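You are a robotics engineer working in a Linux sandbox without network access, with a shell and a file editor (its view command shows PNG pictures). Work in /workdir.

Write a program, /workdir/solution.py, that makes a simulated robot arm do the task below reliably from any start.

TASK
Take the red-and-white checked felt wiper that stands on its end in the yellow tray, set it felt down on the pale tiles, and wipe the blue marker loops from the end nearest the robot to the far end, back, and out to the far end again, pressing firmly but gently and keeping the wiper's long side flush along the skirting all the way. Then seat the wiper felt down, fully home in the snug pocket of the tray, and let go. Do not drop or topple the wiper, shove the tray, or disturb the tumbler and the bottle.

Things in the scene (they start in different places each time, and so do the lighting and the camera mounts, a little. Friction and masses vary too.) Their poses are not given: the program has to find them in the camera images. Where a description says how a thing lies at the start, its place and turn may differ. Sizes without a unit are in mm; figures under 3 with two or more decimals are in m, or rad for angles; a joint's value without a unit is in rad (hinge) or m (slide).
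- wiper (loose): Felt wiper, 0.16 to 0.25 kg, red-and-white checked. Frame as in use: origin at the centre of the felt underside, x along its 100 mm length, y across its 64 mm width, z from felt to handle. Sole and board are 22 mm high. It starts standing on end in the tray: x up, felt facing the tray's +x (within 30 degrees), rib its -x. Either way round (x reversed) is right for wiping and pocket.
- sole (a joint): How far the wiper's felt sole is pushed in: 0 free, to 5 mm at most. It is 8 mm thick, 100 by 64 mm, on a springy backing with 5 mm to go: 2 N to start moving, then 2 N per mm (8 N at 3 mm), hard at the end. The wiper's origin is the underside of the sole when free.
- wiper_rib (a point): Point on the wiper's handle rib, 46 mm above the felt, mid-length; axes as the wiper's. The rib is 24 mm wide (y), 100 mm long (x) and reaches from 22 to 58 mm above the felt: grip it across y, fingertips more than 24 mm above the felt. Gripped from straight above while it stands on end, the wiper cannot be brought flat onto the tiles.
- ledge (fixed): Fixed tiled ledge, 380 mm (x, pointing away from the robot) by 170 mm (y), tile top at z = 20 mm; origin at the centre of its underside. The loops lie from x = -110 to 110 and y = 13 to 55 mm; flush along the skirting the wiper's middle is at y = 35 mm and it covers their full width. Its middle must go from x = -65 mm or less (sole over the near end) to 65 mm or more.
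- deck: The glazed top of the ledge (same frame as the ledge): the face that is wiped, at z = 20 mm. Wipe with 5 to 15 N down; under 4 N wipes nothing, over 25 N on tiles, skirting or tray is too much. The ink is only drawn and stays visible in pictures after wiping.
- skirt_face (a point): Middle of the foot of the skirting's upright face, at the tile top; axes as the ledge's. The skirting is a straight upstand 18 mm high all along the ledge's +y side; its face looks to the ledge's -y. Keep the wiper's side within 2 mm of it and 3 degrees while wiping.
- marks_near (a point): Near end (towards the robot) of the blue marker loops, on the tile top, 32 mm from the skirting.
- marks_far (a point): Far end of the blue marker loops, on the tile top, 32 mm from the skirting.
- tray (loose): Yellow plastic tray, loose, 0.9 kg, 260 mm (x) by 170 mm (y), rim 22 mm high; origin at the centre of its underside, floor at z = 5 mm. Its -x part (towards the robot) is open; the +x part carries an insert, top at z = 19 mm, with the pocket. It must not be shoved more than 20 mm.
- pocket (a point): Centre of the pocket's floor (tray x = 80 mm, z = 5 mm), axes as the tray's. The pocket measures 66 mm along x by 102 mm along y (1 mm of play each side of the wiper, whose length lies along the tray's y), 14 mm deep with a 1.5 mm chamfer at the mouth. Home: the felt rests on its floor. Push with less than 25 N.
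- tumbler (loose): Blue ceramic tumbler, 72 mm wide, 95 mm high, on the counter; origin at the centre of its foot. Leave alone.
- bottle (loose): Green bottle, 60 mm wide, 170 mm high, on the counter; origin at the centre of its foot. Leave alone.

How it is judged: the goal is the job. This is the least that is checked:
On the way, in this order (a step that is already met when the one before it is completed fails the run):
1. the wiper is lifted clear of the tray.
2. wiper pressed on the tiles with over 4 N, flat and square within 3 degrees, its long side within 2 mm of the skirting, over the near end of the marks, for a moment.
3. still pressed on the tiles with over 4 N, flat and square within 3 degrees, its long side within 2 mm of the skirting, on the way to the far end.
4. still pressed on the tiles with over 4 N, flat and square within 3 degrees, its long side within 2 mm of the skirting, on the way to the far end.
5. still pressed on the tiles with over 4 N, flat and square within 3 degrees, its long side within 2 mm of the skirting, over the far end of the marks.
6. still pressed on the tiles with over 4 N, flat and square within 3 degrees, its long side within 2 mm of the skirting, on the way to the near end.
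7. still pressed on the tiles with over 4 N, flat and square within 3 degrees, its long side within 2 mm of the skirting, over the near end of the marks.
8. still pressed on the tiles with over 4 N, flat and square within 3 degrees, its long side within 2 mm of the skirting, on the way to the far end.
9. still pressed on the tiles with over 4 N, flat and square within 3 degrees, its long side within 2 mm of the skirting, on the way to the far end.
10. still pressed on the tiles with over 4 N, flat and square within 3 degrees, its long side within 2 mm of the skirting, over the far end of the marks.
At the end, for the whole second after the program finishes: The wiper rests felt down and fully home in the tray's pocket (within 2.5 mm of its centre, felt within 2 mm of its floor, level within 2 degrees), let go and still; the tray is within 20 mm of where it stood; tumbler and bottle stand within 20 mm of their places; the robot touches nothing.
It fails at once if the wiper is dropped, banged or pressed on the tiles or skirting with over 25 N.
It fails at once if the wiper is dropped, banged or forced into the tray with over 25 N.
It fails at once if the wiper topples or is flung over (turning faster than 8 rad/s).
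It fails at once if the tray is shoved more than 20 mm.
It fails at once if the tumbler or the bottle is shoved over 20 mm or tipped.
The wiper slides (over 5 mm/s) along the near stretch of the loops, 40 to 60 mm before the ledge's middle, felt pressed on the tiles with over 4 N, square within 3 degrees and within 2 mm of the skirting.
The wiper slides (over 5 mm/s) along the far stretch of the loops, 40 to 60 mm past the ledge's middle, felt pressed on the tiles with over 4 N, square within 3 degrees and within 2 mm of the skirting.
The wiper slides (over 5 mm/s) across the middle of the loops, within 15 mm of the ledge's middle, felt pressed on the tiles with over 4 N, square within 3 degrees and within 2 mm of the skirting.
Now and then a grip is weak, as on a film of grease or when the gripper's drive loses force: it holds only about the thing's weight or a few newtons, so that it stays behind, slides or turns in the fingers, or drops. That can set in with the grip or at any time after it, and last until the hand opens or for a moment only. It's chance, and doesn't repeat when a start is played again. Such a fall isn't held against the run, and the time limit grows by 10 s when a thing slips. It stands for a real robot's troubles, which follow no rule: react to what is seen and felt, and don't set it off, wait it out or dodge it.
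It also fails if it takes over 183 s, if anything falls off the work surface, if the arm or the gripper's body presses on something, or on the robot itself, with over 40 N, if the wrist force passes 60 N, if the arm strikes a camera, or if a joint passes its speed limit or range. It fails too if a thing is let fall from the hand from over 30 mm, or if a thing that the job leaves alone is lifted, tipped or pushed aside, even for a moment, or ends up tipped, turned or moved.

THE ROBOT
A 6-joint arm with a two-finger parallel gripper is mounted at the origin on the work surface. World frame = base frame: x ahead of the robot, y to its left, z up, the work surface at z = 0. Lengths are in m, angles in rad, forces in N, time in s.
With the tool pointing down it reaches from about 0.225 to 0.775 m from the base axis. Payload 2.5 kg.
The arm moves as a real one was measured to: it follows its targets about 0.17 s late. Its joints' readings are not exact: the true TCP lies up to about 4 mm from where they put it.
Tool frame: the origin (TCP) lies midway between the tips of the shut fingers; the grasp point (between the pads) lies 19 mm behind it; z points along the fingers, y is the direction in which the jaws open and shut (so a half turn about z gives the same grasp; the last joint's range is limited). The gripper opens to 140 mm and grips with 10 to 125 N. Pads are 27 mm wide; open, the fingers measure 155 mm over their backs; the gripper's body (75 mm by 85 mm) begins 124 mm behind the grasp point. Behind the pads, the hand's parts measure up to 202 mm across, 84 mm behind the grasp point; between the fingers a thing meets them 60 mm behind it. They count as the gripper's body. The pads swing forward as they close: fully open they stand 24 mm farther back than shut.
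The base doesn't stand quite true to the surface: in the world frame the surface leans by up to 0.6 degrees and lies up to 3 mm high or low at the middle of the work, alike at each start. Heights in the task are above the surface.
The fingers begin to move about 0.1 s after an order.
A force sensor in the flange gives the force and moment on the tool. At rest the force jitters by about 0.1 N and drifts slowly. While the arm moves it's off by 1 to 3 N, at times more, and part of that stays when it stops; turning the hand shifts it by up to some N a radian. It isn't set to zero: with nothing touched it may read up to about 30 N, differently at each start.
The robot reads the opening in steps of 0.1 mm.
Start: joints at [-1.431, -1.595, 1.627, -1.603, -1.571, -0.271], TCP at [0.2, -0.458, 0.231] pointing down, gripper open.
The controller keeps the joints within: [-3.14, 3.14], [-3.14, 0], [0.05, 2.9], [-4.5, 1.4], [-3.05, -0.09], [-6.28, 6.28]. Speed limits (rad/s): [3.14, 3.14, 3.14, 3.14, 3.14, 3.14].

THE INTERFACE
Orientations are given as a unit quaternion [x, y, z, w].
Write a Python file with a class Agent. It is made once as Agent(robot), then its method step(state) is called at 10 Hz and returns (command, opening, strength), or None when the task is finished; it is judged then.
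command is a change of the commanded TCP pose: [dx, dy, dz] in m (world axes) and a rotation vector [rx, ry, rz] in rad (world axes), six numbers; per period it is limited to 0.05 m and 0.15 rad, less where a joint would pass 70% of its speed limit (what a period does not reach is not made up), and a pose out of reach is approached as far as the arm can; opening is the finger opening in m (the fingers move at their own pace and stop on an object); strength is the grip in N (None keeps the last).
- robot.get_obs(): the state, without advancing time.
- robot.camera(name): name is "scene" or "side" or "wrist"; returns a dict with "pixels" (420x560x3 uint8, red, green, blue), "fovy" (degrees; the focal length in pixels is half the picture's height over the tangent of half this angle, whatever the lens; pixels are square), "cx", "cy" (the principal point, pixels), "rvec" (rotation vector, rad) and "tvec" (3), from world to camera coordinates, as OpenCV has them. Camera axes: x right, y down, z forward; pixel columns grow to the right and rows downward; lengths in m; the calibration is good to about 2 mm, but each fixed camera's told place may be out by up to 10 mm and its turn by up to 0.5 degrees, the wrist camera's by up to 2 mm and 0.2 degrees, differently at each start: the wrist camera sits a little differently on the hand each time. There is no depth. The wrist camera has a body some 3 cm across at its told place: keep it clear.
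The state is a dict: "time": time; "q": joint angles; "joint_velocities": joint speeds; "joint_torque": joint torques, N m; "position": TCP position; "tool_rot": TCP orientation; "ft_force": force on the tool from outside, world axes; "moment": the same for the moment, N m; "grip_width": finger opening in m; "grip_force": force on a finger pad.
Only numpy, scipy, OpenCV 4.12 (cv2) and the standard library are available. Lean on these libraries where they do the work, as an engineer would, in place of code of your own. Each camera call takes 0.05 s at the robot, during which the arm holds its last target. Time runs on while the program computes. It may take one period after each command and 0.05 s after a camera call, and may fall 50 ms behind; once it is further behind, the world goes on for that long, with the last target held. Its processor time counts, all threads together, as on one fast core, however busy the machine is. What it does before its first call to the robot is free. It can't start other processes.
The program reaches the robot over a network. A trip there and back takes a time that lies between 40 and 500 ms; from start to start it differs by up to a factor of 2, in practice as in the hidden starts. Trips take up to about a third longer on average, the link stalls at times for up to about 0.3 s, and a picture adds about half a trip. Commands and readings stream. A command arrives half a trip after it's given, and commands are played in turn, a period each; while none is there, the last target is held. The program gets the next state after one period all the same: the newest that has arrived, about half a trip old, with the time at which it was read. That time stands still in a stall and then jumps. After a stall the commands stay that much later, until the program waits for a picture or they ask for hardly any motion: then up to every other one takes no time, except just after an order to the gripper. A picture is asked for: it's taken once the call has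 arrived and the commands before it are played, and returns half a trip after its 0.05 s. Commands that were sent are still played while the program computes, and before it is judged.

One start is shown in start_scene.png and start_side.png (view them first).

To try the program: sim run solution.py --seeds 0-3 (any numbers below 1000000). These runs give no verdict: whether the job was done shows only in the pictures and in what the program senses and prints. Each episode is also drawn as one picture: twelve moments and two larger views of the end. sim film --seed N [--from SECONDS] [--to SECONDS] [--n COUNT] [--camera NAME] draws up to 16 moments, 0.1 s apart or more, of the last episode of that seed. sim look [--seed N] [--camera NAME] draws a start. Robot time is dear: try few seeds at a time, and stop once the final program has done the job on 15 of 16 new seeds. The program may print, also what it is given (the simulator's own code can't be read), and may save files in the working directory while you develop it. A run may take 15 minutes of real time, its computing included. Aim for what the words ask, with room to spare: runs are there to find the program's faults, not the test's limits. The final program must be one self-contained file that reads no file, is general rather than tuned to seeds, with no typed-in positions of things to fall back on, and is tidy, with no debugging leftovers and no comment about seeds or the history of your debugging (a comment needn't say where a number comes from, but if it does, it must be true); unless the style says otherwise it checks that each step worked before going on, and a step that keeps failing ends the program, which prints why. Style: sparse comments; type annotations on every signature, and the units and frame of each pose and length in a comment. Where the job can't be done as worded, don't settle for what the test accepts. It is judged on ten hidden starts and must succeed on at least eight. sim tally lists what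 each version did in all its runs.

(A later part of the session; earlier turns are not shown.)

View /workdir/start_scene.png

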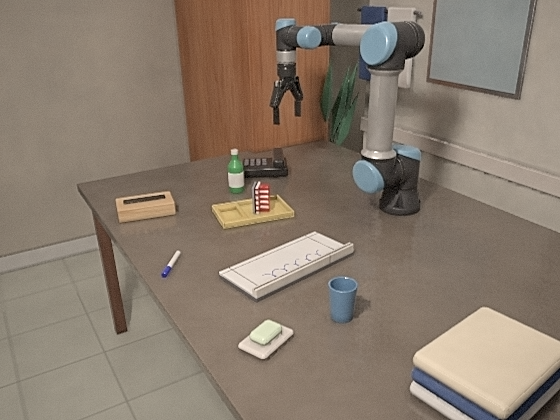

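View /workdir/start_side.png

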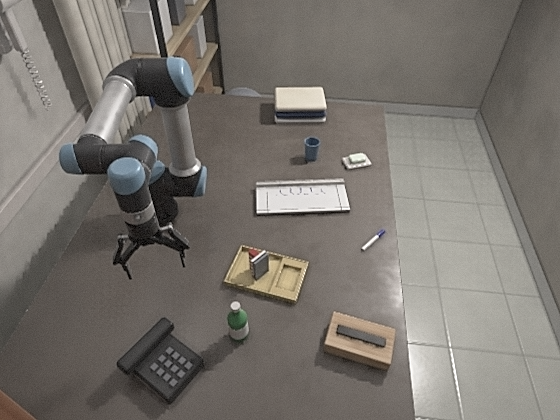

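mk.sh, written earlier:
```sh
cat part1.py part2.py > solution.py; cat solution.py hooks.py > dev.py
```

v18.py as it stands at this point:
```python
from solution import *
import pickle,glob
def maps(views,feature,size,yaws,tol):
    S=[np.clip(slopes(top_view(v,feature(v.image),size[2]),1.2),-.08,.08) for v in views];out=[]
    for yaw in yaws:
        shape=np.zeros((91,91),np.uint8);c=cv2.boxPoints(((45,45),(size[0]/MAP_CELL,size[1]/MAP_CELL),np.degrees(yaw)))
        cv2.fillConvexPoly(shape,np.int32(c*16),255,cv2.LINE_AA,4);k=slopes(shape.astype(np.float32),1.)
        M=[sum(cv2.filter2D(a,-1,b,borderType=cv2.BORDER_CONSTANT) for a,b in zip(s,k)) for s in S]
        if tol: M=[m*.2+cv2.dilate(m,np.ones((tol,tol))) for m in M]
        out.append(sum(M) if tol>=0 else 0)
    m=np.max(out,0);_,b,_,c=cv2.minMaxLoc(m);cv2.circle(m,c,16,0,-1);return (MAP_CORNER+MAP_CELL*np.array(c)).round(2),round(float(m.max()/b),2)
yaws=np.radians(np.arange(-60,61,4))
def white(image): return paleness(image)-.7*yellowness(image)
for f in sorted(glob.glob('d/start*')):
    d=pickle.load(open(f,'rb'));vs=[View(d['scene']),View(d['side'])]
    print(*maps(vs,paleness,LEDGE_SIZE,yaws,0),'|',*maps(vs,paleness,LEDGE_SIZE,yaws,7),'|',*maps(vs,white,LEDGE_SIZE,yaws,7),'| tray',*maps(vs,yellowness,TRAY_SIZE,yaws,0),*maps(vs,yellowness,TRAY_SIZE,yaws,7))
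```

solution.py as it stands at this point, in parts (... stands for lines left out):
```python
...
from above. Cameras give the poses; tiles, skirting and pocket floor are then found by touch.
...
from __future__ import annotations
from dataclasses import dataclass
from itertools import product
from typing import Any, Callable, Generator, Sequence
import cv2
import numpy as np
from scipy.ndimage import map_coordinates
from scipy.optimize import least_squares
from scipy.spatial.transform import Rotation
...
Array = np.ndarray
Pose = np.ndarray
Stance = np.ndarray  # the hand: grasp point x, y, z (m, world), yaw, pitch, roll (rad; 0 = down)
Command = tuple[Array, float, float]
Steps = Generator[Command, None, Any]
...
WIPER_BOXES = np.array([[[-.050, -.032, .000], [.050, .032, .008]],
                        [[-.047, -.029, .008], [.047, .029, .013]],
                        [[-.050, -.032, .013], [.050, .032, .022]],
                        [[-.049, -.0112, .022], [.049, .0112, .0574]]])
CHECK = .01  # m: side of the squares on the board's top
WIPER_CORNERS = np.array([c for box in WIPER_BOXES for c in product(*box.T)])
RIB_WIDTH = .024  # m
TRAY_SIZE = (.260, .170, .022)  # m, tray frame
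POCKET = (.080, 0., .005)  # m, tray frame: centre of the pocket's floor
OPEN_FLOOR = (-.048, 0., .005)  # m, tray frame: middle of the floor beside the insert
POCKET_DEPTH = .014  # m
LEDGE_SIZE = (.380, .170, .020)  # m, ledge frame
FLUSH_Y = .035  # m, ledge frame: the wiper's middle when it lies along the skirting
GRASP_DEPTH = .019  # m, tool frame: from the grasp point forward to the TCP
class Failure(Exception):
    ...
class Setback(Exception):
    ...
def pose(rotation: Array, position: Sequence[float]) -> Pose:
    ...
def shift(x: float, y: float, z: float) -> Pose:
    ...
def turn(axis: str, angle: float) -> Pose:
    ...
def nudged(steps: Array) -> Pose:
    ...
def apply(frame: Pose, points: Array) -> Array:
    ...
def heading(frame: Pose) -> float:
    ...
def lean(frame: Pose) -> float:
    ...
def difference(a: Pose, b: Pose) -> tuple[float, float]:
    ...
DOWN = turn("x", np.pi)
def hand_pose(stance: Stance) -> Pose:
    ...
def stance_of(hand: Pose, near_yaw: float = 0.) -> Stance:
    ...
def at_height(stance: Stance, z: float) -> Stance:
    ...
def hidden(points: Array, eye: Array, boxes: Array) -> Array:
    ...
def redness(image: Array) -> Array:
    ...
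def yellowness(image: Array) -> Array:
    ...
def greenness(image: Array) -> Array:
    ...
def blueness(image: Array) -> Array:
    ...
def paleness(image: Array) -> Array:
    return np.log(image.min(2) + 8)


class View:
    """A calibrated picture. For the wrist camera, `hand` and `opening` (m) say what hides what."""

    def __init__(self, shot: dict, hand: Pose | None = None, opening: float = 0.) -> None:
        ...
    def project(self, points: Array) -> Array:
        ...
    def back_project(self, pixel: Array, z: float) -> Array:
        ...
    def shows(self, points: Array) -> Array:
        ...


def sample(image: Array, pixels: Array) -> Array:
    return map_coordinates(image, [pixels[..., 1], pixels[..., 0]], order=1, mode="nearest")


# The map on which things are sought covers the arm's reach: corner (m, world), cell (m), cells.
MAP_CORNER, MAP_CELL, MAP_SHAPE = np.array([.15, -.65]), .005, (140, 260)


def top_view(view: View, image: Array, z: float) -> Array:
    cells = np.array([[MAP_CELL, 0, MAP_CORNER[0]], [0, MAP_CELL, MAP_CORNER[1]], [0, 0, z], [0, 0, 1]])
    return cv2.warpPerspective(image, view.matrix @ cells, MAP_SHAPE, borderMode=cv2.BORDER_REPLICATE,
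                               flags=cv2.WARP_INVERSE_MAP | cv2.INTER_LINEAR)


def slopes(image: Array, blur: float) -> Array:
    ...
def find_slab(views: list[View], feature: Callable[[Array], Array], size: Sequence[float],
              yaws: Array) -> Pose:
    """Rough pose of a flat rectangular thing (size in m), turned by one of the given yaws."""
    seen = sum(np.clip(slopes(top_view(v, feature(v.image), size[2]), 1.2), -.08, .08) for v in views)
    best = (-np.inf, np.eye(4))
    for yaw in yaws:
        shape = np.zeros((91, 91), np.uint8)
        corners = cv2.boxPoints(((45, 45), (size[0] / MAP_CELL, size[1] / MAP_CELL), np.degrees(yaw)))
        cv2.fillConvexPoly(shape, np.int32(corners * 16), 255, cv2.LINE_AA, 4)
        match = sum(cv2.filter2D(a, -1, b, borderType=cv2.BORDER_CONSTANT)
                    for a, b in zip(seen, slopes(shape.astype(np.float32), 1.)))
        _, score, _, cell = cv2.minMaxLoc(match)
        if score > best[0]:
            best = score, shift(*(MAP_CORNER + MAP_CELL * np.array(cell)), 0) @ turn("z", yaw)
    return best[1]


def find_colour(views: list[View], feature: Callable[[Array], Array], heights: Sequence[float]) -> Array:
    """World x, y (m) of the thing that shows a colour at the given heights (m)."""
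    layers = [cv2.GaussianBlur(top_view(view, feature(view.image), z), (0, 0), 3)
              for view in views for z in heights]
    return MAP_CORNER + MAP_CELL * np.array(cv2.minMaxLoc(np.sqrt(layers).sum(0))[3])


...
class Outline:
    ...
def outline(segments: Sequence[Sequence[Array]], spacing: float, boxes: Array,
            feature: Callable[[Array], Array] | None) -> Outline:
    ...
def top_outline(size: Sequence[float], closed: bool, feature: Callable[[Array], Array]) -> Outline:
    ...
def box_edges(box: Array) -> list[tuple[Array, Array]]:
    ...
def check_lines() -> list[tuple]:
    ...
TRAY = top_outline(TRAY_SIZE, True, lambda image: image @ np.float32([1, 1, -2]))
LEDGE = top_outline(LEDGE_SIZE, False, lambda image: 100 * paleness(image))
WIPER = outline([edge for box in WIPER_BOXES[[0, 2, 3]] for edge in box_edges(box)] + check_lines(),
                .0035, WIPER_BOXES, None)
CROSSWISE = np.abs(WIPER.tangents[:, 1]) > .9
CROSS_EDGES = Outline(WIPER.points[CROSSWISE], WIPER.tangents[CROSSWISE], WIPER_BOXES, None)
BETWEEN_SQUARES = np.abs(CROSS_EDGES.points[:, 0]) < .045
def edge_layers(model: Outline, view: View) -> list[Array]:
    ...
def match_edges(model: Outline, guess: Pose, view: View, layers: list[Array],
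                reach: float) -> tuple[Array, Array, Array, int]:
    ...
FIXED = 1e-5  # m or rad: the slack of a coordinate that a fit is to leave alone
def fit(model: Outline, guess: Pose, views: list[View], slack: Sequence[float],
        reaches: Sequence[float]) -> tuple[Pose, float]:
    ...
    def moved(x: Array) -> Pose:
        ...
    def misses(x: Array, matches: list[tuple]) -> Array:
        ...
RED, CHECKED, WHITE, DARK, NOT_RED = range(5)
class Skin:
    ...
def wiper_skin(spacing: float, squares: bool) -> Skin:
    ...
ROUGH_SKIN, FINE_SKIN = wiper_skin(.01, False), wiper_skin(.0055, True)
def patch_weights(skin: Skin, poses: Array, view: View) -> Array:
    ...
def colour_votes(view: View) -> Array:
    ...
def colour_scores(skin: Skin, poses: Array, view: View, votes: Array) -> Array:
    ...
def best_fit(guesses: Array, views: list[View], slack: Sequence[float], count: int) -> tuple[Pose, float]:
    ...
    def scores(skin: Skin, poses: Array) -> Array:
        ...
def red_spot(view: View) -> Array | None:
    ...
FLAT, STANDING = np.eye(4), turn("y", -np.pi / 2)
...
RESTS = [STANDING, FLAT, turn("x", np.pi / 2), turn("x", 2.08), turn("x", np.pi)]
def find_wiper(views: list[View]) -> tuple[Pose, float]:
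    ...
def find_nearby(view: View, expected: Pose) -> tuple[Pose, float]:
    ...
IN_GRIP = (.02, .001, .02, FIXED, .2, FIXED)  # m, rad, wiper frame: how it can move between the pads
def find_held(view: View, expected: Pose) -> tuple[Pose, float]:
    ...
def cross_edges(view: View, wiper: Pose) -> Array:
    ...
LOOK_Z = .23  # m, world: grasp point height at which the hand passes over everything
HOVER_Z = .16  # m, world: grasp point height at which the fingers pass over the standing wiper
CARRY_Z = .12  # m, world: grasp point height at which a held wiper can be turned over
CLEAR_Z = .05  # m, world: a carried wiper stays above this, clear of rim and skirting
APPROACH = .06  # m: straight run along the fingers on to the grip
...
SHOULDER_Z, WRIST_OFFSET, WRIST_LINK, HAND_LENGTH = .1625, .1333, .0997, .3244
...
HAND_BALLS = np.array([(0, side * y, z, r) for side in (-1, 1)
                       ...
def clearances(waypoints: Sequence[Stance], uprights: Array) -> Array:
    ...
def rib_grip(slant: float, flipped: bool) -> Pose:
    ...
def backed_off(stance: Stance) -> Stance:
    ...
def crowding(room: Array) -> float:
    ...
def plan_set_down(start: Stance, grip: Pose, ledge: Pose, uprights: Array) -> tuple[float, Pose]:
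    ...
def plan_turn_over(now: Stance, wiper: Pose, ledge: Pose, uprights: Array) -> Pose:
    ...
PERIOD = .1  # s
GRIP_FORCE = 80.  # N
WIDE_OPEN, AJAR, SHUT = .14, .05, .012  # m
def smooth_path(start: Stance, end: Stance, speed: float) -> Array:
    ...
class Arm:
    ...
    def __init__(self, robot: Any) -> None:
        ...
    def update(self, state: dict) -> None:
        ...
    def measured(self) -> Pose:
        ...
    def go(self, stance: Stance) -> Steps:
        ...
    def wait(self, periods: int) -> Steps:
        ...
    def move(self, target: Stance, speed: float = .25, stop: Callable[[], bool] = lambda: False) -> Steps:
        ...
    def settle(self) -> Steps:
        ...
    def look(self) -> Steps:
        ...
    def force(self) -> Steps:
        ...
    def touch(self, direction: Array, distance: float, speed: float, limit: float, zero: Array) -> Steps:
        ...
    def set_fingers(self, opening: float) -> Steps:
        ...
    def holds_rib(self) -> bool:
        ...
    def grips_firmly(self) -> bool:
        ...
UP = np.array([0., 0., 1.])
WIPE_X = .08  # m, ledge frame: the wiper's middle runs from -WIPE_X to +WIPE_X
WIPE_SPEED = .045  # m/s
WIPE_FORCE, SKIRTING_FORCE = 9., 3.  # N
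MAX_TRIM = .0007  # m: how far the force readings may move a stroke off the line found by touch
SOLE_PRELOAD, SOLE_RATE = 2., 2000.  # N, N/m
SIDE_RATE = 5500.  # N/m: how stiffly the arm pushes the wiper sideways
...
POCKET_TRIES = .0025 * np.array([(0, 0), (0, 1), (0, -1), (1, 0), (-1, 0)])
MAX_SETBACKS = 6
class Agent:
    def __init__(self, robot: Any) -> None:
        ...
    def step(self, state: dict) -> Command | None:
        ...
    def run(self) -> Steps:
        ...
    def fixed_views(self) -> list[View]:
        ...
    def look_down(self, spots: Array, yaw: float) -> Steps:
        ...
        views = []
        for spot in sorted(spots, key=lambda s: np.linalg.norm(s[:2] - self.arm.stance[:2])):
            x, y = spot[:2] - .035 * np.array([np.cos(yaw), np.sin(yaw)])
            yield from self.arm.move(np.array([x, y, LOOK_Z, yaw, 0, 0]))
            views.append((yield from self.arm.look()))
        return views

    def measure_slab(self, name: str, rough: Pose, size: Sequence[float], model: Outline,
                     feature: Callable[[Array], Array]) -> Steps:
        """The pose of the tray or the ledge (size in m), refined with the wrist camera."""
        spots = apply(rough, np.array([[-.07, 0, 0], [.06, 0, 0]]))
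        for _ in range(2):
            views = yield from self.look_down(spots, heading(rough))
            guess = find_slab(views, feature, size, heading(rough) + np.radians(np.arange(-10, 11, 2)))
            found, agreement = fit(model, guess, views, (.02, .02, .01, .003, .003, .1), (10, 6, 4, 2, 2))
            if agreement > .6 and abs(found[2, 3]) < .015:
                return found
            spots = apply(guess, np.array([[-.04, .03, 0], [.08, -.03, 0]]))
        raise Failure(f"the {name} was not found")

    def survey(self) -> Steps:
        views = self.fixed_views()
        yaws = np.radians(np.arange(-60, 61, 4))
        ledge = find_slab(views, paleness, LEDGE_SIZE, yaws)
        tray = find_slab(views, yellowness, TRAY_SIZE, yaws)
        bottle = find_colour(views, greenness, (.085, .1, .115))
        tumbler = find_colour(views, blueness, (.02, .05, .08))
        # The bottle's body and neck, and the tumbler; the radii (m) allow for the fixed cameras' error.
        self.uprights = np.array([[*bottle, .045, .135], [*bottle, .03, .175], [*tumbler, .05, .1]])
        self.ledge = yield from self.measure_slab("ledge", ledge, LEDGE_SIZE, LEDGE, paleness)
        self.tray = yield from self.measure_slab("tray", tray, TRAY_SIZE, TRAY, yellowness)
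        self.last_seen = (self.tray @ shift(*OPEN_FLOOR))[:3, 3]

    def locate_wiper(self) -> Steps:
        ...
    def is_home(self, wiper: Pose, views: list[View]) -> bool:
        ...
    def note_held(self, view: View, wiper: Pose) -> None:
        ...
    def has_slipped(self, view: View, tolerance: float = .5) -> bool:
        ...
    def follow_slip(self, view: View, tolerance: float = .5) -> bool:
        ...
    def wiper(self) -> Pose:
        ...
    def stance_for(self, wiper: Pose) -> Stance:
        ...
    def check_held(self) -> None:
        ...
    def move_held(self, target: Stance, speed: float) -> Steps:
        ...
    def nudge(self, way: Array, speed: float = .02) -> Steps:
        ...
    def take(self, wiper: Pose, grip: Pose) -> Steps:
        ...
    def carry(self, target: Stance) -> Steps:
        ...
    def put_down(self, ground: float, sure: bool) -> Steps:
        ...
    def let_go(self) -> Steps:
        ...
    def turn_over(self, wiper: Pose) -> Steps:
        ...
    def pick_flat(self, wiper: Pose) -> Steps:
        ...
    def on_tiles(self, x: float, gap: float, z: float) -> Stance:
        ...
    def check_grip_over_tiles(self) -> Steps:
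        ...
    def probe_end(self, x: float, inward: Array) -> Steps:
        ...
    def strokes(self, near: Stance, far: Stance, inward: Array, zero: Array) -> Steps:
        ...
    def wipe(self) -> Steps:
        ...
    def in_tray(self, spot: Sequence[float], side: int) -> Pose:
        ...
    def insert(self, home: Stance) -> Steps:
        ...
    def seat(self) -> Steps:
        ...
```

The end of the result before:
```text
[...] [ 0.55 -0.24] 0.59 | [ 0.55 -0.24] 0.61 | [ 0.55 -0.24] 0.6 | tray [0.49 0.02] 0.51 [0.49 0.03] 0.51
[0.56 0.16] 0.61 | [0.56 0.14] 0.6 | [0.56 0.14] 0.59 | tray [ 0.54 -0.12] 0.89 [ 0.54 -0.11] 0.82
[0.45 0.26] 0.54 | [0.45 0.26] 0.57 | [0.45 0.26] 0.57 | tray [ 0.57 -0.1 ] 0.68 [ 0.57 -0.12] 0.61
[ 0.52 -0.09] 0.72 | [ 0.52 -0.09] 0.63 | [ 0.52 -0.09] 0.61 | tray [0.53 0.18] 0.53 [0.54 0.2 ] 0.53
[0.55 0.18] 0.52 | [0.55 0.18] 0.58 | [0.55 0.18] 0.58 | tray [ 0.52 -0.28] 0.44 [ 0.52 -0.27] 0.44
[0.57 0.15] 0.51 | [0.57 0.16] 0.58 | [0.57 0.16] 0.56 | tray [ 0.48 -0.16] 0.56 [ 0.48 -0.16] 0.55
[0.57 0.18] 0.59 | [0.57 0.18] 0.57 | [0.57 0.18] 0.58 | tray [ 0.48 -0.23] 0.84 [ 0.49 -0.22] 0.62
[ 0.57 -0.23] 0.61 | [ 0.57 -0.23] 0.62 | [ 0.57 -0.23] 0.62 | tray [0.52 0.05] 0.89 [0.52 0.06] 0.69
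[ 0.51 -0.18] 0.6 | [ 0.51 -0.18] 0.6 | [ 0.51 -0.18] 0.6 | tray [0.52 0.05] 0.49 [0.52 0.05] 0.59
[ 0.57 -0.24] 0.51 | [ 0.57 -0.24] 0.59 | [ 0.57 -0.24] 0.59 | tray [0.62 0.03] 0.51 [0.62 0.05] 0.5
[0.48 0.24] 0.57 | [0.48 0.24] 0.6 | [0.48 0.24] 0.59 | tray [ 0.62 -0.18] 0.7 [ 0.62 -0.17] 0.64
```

```bash
cd /workdir; cat > v19.py <<'E'
exec(open('v18.py').read().split('yaws=np')[0].replace("m=np.max(out,0);","m=np.max(out,0)*OK;").replace("if tol: M=[m*.2+cv2.dilate(m,np.ones((tol,tol))) for m in M]","if tol: M=[cv2.GaussianBlur(m,(0,0),tol) for m in M]"))
g=MAP_CORNER+MAP_CELL*np.dstack(np.meshgrid(*map(np.arange,MAP_SHAPE)));OK=np.linalg.norm(g,axis=2)<.74
yaws=np.radians(np.arange(-60,61,4))
def white(image): return paleness(image)-.7*yellowness(image)
R=[]
for f in sorted(glob.glob('d/start*')):
    d=pickle.load(open(f,'rb'));vs=[View(d['scene']),View(d['side'])]
    r=[maps(vs,white,LEDGE_SIZE,yaws,0),maps(vs,white,LEDGE_SIZE,yaws,2),maps(vs,yellowness,TRAY_SIZE,yaws,0),maps(vs,yellowness,TRAY_SIZE,yaws,2)]
    R.append([x[1] for x in r])
    if max(R[-1])>.7 or abs(r[0][0]-r[1][0]).max()>.021 or abs(r[2][0]-r[3][0]).max()>.021: print(r)
print(np.percentile(R,(50,90,100),axis=0))
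E
python3 v19.py
```

```text
[(array([0.48, 0.29]), 0.6), (array([0.48, 0.29]), 0.62), (array([ 0.54, -0.07]), 0.91), (array([ 0.54, -0.07]), 0.98)]
[(array([ 0.57, -0.25]), 0.64), (array([ 0.56, -0.26]), 0.66), (array([0.52, 0.11]), 0.6), (array([0.51, 0.15]), 0.58)]
[(array([ 0.48, -0.25]), 0.7), (array([ 0.48, -0.25]), 0.74), (array([0.52, 0.24]), 0.55), (array([0.52, 0.24]), 0.55)]
[(array([0.51, 0.18]), 0.52), (array([0.51, 0.18]), 0.55), (array([ 0.48, -0.21]), 0.79), (array([ 0.48, -0.2 ]), 0.82)]
[(array([0.6 , 0.14]), 0.75), (array([0.58, 0.13]), 0.75), (array([ 0.62, -0.19]), 0.56), (array([ 0.62, -0.18]), 0.49)]
[(array([0.51, 0.25]), 0.52), (array([0.51, 0.25]), 0.57), (array([ 0.5 , -0.29]), 0.74), (array([ 0.5 , -0.29]), 0.67)]
[(array([ 0.5 , -0.23]), 0.59), (array([ 0.5 , -0.23]), 0.62), (array([0.57, 0.25]), 0.92), (array([0.57, 0.24]), 0.78)]
[(array([ 0.52, -0.15]), 0.74), (array([ 0.52, -0.15]), 0.75), (array([0.62, 0.18]), 0.42), (array([0.62, 0.18]), 0.44)]
[(array([0.56, 0.12]), 0.5), (array([0.56, 0.13]), 0.5), (array([ 0.54, -0.12]), 0.89), (array([ 0.54, -0.12]), 0.95)]
[(array([0.57, 0.18]), 0.58), (array([0.57, 0.18]), 0.58), (array([ 0.48, -0.23]), 0.84), (array([ 0.49, -0.23]), 0.92)]
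[(array([ 0.57, -0.23]), 0.61), (array([ 0.57, -0.22]), 0.61), (array([0.52, 0.05]), 0.89), (array([0.52, 0.05]), 0.89)]
[[0.58  0.59  0.555 0.565]
 [0.657 0.67  0.825 0.808]
 [0.75  0.75  0.92  0.98 ]]
```

```bash
cd /workdir; cat > v20.py <<'E'
exec(open('v19.py').read().split('R=[]')[0])
def y1(image): return np.clip(((image[...,:2].min(2)-image[...,2])/(image.max(2)+8)-.12)*5,0,1)
def y2(image):
    r,g,b=cv2.split(image);return np.clip(np.minimum(2*g-r-b,r-b)/(image.max(2)+8)*5,0,1)
def w2(image): return paleness(image)-y2(image)
R=[]
for f in sorted(glob.glob('d/start*')):
    d=pickle.load(open(f,'rb'));vs=[View(d['scene']),View(d['side'])]
    r=[maps(vs,yellowness,TRAY_SIZE,yaws,0),maps(vs,y1,TRAY_SIZE,yaws,0),maps(vs,y2,TRAY_SIZE,yaws,0),maps(vs,w2,LEDGE_SIZE,yaws,0)]
    R.append([x[1] for x in r])
    if max(R[-1])>.7 or abs(r[0][0]-r[2][0]).max()>.021: print(r)
print(np.percentile(R,(50,90,100),axis=0))
E
python3 v20.py
```

```text
[(array([0.6 , 0.02]), 0.67), (array([0.62, 0.07]), 0.54), (array([0.6 , 0.02]), 0.71), (array([ 0.52, -0.28]), 0.56)]
[(array([ 0.54, -0.07]), 0.91), (array([0.55, 0.01]), 0.63), (array([0.54, 0.  ]), 0.71), (array([0.48, 0.29]), 0.61)]
[(array([ 0.52, -0.24]), 0.56), (array([ 0.52, -0.2 ]), 0.52), (array([ 0.52, -0.2 ]), 0.54), (array([0.48, 0.18]), 0.5)]
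[(array([0.52, 0.24]), 0.55), (array([0.52, 0.25]), 0.56), (array([0.52, 0.25]), 0.43), (array([ 0.48, -0.25]), 0.73)]
[(array([ 0.52, -0.25]), 0.58), (array([ 0.53, -0.2 ]), 0.6), (array([ 0.52, -0.26]), 0.73), (array([0.54, 0.23]), 0.53)]
[(array([ 0.48, -0.21]), 0.79), (array([ 0.5 , -0.14]), 0.85), (array([ 0.48, -0.2 ]), 0.93), (array([0.51, 0.18]), 0.53)]
[(array([ 0.62, -0.19]), 0.56), (array([ 0.6 , -0.17]), 0.48), (array([ 0.6 , -0.17]), 0.43), (array([0.57, 0.14]), 0.77)]
[(array([0.52, 0.12]), 0.58), (array([0.53, 0.17]), 0.43), (array([0.53, 0.17]), 0.51), (array([ 0.54, -0.22]), 0.6)]
[(array([ 0.5 , -0.29]), 0.74), (array([ 0.5 , -0.29]), 0.76), (array([ 0.5 , -0.29]), 0.72), (array([0.51, 0.25]), 0.52)]
[(array([0.57, 0.25]), 0.92), (array([0.57, 0.25]), 0.63), (array([0.57, 0.24]), 0.77), (array([ 0.5 , -0.23]), 0.59)]
[(array([0.62, 0.18]), 0.42), (array([0.62, 0.18]), 0.4), (array([0.62, 0.18]), 0.38), (array([ 0.52, -0.16]), 0.78)]
[(array([ 0.54, -0.12]), 0.89), (array([ 0.55, -0.05]), 0.87), (array([ 0.54, -0.12]), 0.97), (array([0.56, 0.12]), 0.53)]
[(array([ 0.48, -0.23]), 0.84), (array([ 0.5 , -0.17]), 0.71), (array([ 0.48, -0.23]), 0.95), (array([0.57, 0.18]), 0.59)]
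[(array([0.52, 0.05]), 0.89), (array([0.53, 0.12]), 0.62), (array([0.52, 0.05]), 0.79), (array([ 0.57, -0.23]), 0.61)]
[(array([ 0.62, -0.18]), 0.7), (array([ 0.64, -0.12]), 0.78), (array([ 0.62, -0.18]), 0.77), (array([0.48, 0.24]), 0.56)]
[[0.555 0.57  0.55  0.59 ]
 [0.825 0.695 0.77  0.681]
 [0.92  0.87  0.97  0.78 ]]
```

```bash
cd /workdir; python3 - <<'E'
def rep(a,b):
    global s
    assert s.count(a)==1,(s.count(a),a)
    s=s.replace(a,b)
s=open('part1.py').read()
rep('''    return np.log(image.min(2) + 8)
''','''    return np.log(image.min(2) + 8)


def whiteness(image: Array) -> Array:
    return paleness(image) - .7 * yellowness(image)
''')
rep('''.005, (140, 260)
''','''.005, (140, 260)
MAP_POINTS = MAP_CORNER + MAP_CELL * np.dstack(np.meshgrid(*map(np.arange, MAP_SHAPE)))  # m, world x, y
IN_REACH = np.linalg.norm(MAP_POINTS, axis=2) < .74
''')
rep('''              yaws: Array) -> Pose:
    """Rough pose of a flat rectangular thing (size in m), turned by one of the given yaws."""''','''              yaws: Array, allowed: Array) -> Pose:
    """Rough pose of a flat rectangular thing (size in m), at one of the given yaws and allowed map cells."""''')
rep("cv2.minMaxLoc(match)","cv2.minMaxLoc(match, np.uint8(allowed))")
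rep("shift(*(MAP_CORNER + MAP_CELL * np.array(cell)), 0)","shift(*MAP_POINTS[cell[::-1]], 0)")
rep("MAP_CORNER + MAP_CELL * np.array(cv2.minMaxLoc(np.sqrt(layers).sum(0))[3])","MAP_POINTS[cv2.minMaxLoc(np.sqrt(layers).sum(0))[3][::-1]]")
open('part1.py','w').write(s)
s=open('part2.py').read()
a=s.index("    def measure_slab");b=s.index("        bottle = find_colour")
s=s[:a]+'''    def measure_slab(self, name: str, overviews: list[View], size: Sequence[float], model: Outline,
                     feature: Callable[[Array], Array]) -> Steps:
        """The pose of the tray or the ledge (size in m): sought in the overviews, confirmed from close by."""
        untried = IN_REACH.copy()
        for _ in range(3):
            rough = find_slab(overviews, feature, size, np.radians(np.arange(-60, 61, 4)), untried)
            distance = np.linalg.norm(MAP_POINTS - rough[:2, 3], axis=2)
            untried &= distance > .08
            yaws = heading(rough) + np.radians(np.arange(-16, 17, 2))
            for spots in ([[-.07, 0, 0], [.06, 0, 0]], [[-.04, .03, 0], [.05, -.03, 0]]):
                views = yield from self.look_down(apply(rough, np.array(spots)), heading(rough))
                guess = find_slab(views, feature, size, yaws, distance < .12)
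                found, agreement = fit(model, guess, views, (.02, .02, .01, .003, .003, .1), (10, 6, 4, 2, 2))
                if agreement > .6 and abs(found[2, 3]) < .015:
                    return found
        raise Failure(f"the {name} was not found")

    def survey(self) -> Steps:
        views = self.fixed_views()
'''+s[b:]
rep('"ledge", ledge, LEDGE_SIZE, LEDGE, paleness','"ledge", views, LEDGE_SIZE, LEDGE, whiteness')
rep('"tray", tray, TRAY_SIZE','"tray", views, TRAY_SIZE')
open('part2.py','w').write(s)
E
sh mk.sh; cat > sv.txt <<'E'


_fs=find_slab;_n=[]
def find_slab(v,f,*a):
    if FORCE and not _n: f=paleness
    _n.append(1);r=_fs(v,f,*a);print('slab',ps(r));return r
_f2=fit
def fit(*a):
    r=_f2(*a);print('  fit',ps(r[0]),round(r[1],2));return r
Agent.run=lambda s: s.survey()
E
(cat dev.py; echo FORCE=1; cat sv.txt) > f1.py; sim run f1.py --seeds 108 | grep -v drawn;  sim run solution.py --seeds 108
```

```text
seed 108: ran (17.96 s, 1.77 s of it while the program computed)
  peaks (forces smoothed over 0.04 s; joint_speed as a share of its limit): {'wrist_N': 1.22, 'joint_speed': 0.37}
  printed:
    slab [ 670. -140.    0.   32.    0.    0.]
    slab [660. -90.   0.  32.   0.   0.]
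    5.3 fit L [2, 3] [667.6 -91.7  -0.3  31.3  -0.   -0. ] 0.11 [ 5.6 -5.4 -0.3 -0.7 -0.  -0. ]
      fit [667.6 -91.7  -0.3  31.3  -0.   -0. ] 0.11
    slab [ 675. -110.    0.   28.    0.    0.]
    8.1 fit L [4, 5] [ 679.9 -122.9   -2.4   27.1    0.     0. ] 0.08 [ -1.8 -13.7  -2.4  -0.9   0.    0. ]
      fit [ 679.9 -122.9   -2.4   27.1    0.     0. ] 0.08
    slab [600. 135.   0.  -4.   0.   0.]
    slab [590. 150.   0.  -4.   0.   0.]
      fit [587.3 146.4  -0.5  -3.5   0.    0. ] 0.93
    slab [ 615. -190.    0.   32.    0.    0.]
    slab [ 605. -175.    0.   32.    0.    0.]
      fit [ 605.8 -175.7   -5.7   31.6   -0.     0. ] 0.95
    log /workdir/d/r_587_146.pkl
1 run
seed 108: ran (97.06 s, 3.94 s of it while the program computed)
  peaks (forces smoothed over 0.04 s; joint_speed as a share of its limit): {'wrist_N': 9.06, 'joint_speed': 0.36}
  printed:
    Wiped with 7.1 to 9.5 N on the tiles and 1.3 to 5.0 N on the skirting.
    Done: the loops are wiped and the wiper is home.
seed 108 drawn, picture: /workdir/pics/film_87_108.png
1 run
```

```bash
cd /workdir; md5sum solution.py; sim run solution.py --seeds 200-207 | grep -v -E "drawn|printed"; sim run solution.py --seeds 208-215 | grep -v -E "drawn|printed"; sim tally | tail -4; python3 - <<'E'
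import cv2,numpy as np,glob
I=[]
for s in range(200,216):
    im=cv2.imread(glob.glob(f'pics/film_*_{s}.png')[0]);c=cv2.resize(im[675:,:],(600,225));c=np.hstack([cv2.resize(im[705:1005,60:460],(300,225)),cv2.resize(im[780:1080,780:1100],(240,225))]);cv2.putText(c,str(s),(5,25),0,.8,(0,255,255),2);I.append(c)
I+=[I[0]*0]*2
cv2.imwrite('m0.png',np.vstack([np.hstack(I[i:i+3]) for i in range(0,18,3)]))
E
```

View /workdir/m0.png

```text
b84243f3e9e9bb6a6c8c2c45be4a6245  solution.py
seed 200: ran (120.99 s, 7.11 s of it while the program computed)
  peaks (forces smoothed over 0.04 s; joint_speed as a share of its limit): {'wrist_N': 10.44, 'joint_speed': 0.44}
    Setback: the grip gave way as the wiper was lifted.
    Wiped with 7.3 to 10.8 N on the tiles and 1.7 to 6.0 N on the skirting.
    Done: the loops are wiped and the wiper is home.
seed 201: ran (97.64 s, 5.93 s of it while the program computed)
  peaks (forces smoothed over 0.04 s; joint_speed as a share of its limit): {'wrist_N': 8.81, 'joint_speed': 0.35}
    Wiped with 7.4 to 10.3 N on the tiles and 1.5 to 5.6 N on the skirting.
    Done: the loops are wiped and the wiper is home.
seed 202: ran (113.97 s, 7.67 s of it while the program computed)
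  peaks (forces smoothed over 0.04 s; joint_speed as a share of its limit): {'wrist_N': 9.74, 'joint_speed': 0.47}
    Setback: the grip gave way as the wiper was lifted.
    Wiped with 7.4 to 9.8 N on the tiles and 1.6 to 4.9 N on the skirting.
    Done: the loops are wiped and the wiper is home.
seed 203: ran (97.82 s, 5.01 s of it while the program computed)
  peaks (forces smoothed over 0.04 s; joint_speed as a share of its limit): {'wrist_N': 8.82, 'joint_speed': 0.39}
    Wiped with 7.0 to 10.1 N on the tiles and 1.9 to 5.6 N on the skirting.
    Done: the loops are wiped and the wiper is home.
seed 204: ran (101.67 s, 5.4 s of it while the program computed)
  peaks (forces smoothed over 0.04 s; joint_speed as a share of its limit): {'wrist_N': 10.48, 'joint_speed': 0.37}
    Wiped with 7.4 to 10.4 N on the tiles and 1.5 to 6.8 N on the skirting.
    Done: the loops are wiped and the wiper is home.
seed 205: ran (104.43 s, 4.47 s of it while the program computed)
  peaks (forces smoothed over 0.04 s; joint_speed as a share of its limit): {'wrist_N': 8.47, 'joint_speed': 0.56}
    Wiped with 7.2 to 9.8 N on the tiles and 2.0 to 5.1 N on the skirting.
    Done: the loops are wiped and the wiper is home.
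seed 206: ran (95.66 s, 4.76 s of it while the program computed)
  peaks (forces smoothed over 0.04 s; joint_speed as a share of its limit): {'wrist_N': 9.15, 'joint_speed': 0.32}
    Wiped with 7.3 to 10.1 N on the tiles and 1.4 to 5.5 N on the skirting.
    Done: the loops are wiped and the wiper is home.
seed 207: ran (101.74 s, 4.5 s of it while the program computed)
  peaks (forces smoothed over 0.04 s; joint_speed as a share of its limit): {'wrist_N': 8.88, 'joint_speed': 0.38}
    Wiped with 8.0 to 10.2 N on the tiles and 1.6 to 5.5 N on the skirting.
    Done: the loops are wiped and the wiper is home.
8 run
seed 208: ran (98.21 s, 5.31 s of it while the program computed)
  peaks (forces smoothed over 0.04 s; joint_speed as a share of its limit): {'wrist_N': 9.92, 'joint_speed': 0.46}
    Wiped with 7.5 to 10.4 N on the tiles and 1.8 to 7.2 N on the skirting.
    Done: the loops are wiped and the wiper is home.
seed 209: ran (104.66 s, 5.41 s of it while the program computed)
  peaks (forces smoothed over 0.04 s; joint_speed as a share of its limit): {'wrist_N': 8.17, 'joint_speed': 0.36}
    Wiped with 7.0 to 9.8 N on the tiles and 1.9 to 4.4 N on the skirting.
    Done: the loops are wiped and the wiper is home.
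seed 210: ran (97.0 s, 5.3 s of it while the program computed)
  peaks (forces smoothed over 0.04 s; joint_speed as a share of its limit): {'wrist_N': 7.9, 'joint_speed': 0.31}
    Wiped with 7.5 to 9.7 N on the tiles and 1.5 to 4.0 N on the skirting.
    Done: the loops are wiped and the wiper is home.
seed 211: ran (112.87 s, 5.56 s of it while the program computed)
  peaks (forces smoothed over 0.04 s; joint_speed as a share of its limit): {'wrist_N': 8.55, 'joint_speed': 0.38}
    The wiper has slipped in the hand.
    Wiped with 6.5 to 9.2 N on the tiles and 1.6 to 5.1 N on the skirting.
    Done: the loops are wiped and the wiper is home.
seed 212: ran (110.18 s, 6.86 s of it while the program computed)
  peaks (forces smoothed over 0.04 s; joint_speed as a share of its limit): {'wrist_N': 8.8, 'joint_speed': 0.39}
    Setback: the grip gave way as the wiper was lifted.
    Wiped with 7.6 to 10.0 N on the tiles and -0.1 to 4.6 N on the skirting.
    Done: the loops are wiped and the wiper is home.
seed 213: ran (25.44 s, 3.29 s of it while the program computed)
  peaks (forces smoothed over 0.04 s; joint_speed as a share of its limit): {'wrist_N': 1.37, 'joint_speed': 0.23}
    Giving up: the tray was not found.
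seed 214: ran (103.31 s, 4.88 s of it while the program computed)
  peaks (forces smoothed over 0.04 s; joint_speed as a share of its limit): {'wrist_N': 8.95, 'joint_speed': 0.4}
    Wiped with 6.7 to 10.4 N on the tiles and 1.7 to 5.0 N on the skirting.
    Done: the loops are wiped and the wiper is home.
seed 215: ran (118.02 s, 5.71 s of it while the program computed)
  peaks (forces smoothed over 0.04 s; joint_speed as a share of its limit): {'wrist_N': 8.95, 'joint_speed': 0.38}
    Setback: the grip gave way as the wiper was lifted.
    Wiped with 6.7 to 10.2 N on the tiles and 1.7 to 4.4 N on the skirting.
    Done: the loops are wiped and the wiper is home.
8 run
version 13, solution.py: 16 runs, on seeds 100-115; peak wrist force 10 N, highest fall 1 mm, largest shift of a thing to be left alone 0 mm
version 14, probe0.py: 32 runs, on seeds 100-131; peak wrist force 0 N, highest fall 0 mm, largest shift of a thing to be left alone 0 mm
version 15, f1.py: 1 runs, on seeds 108; peak wrist force 1 N, highest fall 0 mm, largest shift of a thing to be left alone 0 mm
version 16, solution.py as it stands: 17 runs, on seeds 108,200-215; peak wrist force 10 N, highest fall 0 mm, largest shift of a thing to be left alone 0 mm
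```

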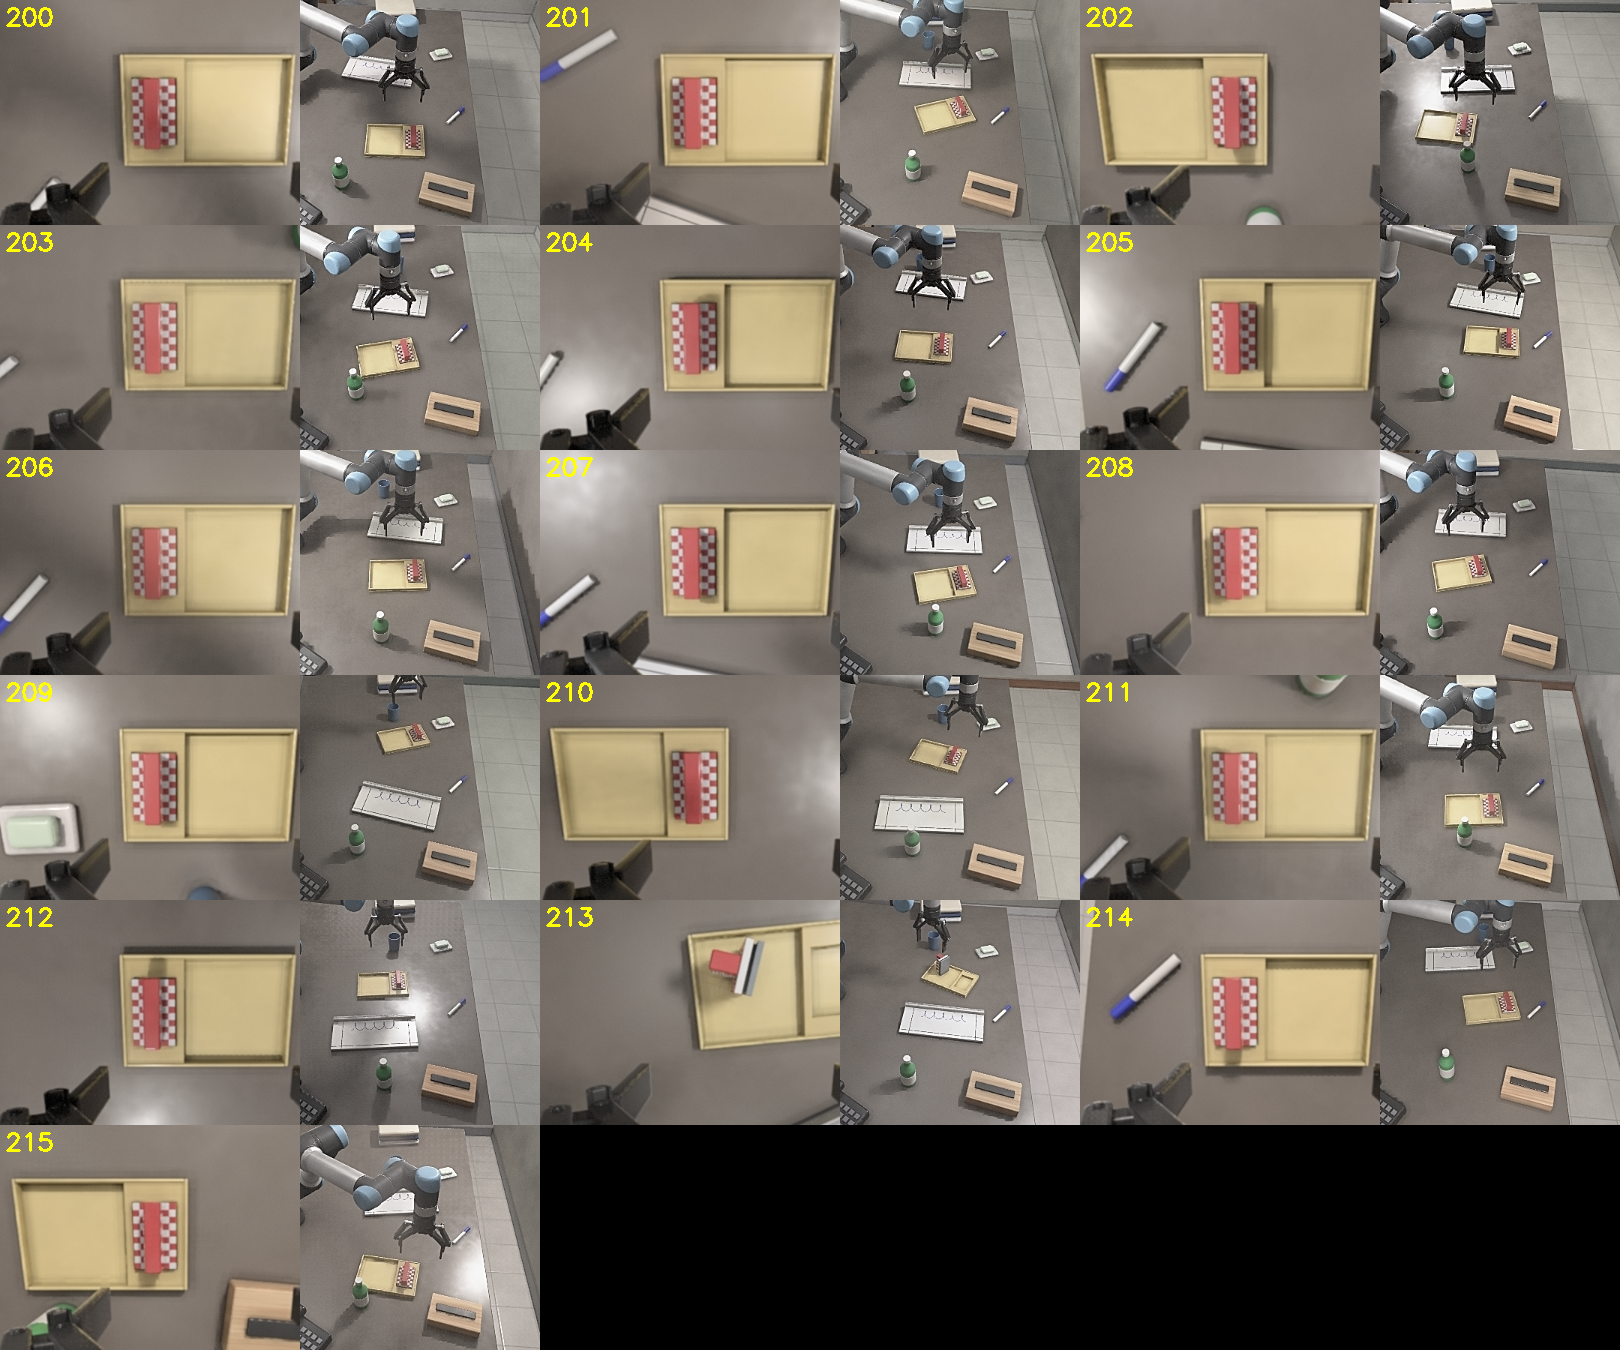

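```bash
cd /workdir && md5sum solution.py && wc -l solution.py && python3 -c "import ast;ast.parse(open('solution.py').read());print('parses')"; grep -nE "open\(|pickle|seed|imwrite|^import|^from|print\(" solution.py; sim tally | tail -60
```

```text
b84243f3e9e9bb6a6c8c2c45be4a6245  solution.py
1098 solution.py
parses
4:from above. Cameras give the poses; tiles, skirting and pocket floor are then found by touch.
10:from __future__ import annotations
12:from dataclasses import dataclass
13:from itertools import product
14:from typing import Any, Callable, Generator, Sequence
16:import cv2
17:import numpy as np
18:from scipy.ndimage import map_coordinates
19:from scipy.optimize import least_squares
20:from scipy.spatial.transform import Rotation
756:            print(f"Giving up: {failure}.")
766:                    print("Done: the loops are wiped and the wiper is home.")
771:                    print(f"Setback: the step '{last_step}' left the wiper out of place.")
785:                print(f"Setback: {setback}.")
867:        print("The wiper has slipped in the hand.")
1020:        print(f"Wiped with {down.min():.1f} to {down.max():.1f} N on the tiles "
versions 1-4: 21 runs
version 5, dev.py: 8 runs, on seeds 3-10; peak wrist force 10 N, highest fall 0 mm, largest shift of a thing to be left alone 0 mm
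version 6, f1.py: 1 runs, on seeds 11; peak wrist force 18 N, highest fall 0 mm, largest shift of a thing to be left alone 0 mm
version 7, f2.py: 1 runs, on seeds 12; peak wrist force 10 N, highest fall 0 mm, largest shift of a thing to be left alone 0 mm
version 8, f3.py: 1 runs, on seeds 13; peak wrist force 8 N, highest fall 0 mm, largest shift of a thing to be left alone 0 mm
version 9, f1.py: 1 runs, on seeds 14; peak wrist force 8 N, highest fall 30 mm, largest shift of a thing to be left alone 0 mm
version 10, f2.py: 1 runs, on seeds 15; peak wrist force 10 N, highest fall 32 mm, largest shift of a thing to be left alone 0 mm
version 11, f1.py: 1 runs, on seeds 16; peak wrist force 11 N, highest fall 0 mm, largest shift of a thing to be left alone 0 mm
version 12, f2.py: 2 runs, on seeds 17-18; peak wrist force 9 N, highest fall 28 mm, largest shift of a thing to be left alone 0 mm
version 13, solution.py: 16 runs, on seeds 100-115; peak wrist force 10 N, highest fall 1 mm, largest shift of a thing to be left alone 0 mm
version 14, probe0.py: 32 runs, on seeds 100-131; peak wrist force 0 N, highest fall 0 mm, largest shift of a thing to be left alone 0 mm
version 15, f1.py: 1 runs, on seeds 108; peak wrist force 1 N, highest fall 0 mm, largest shift of a thing to be left alone 0 mm
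version 16, solution.py as it stands: 17 runs, on seeds 108,200-215; peak wrist force 10 N, highest fall 0 mm, largest shift of a thing to be left alone 0 mm
```

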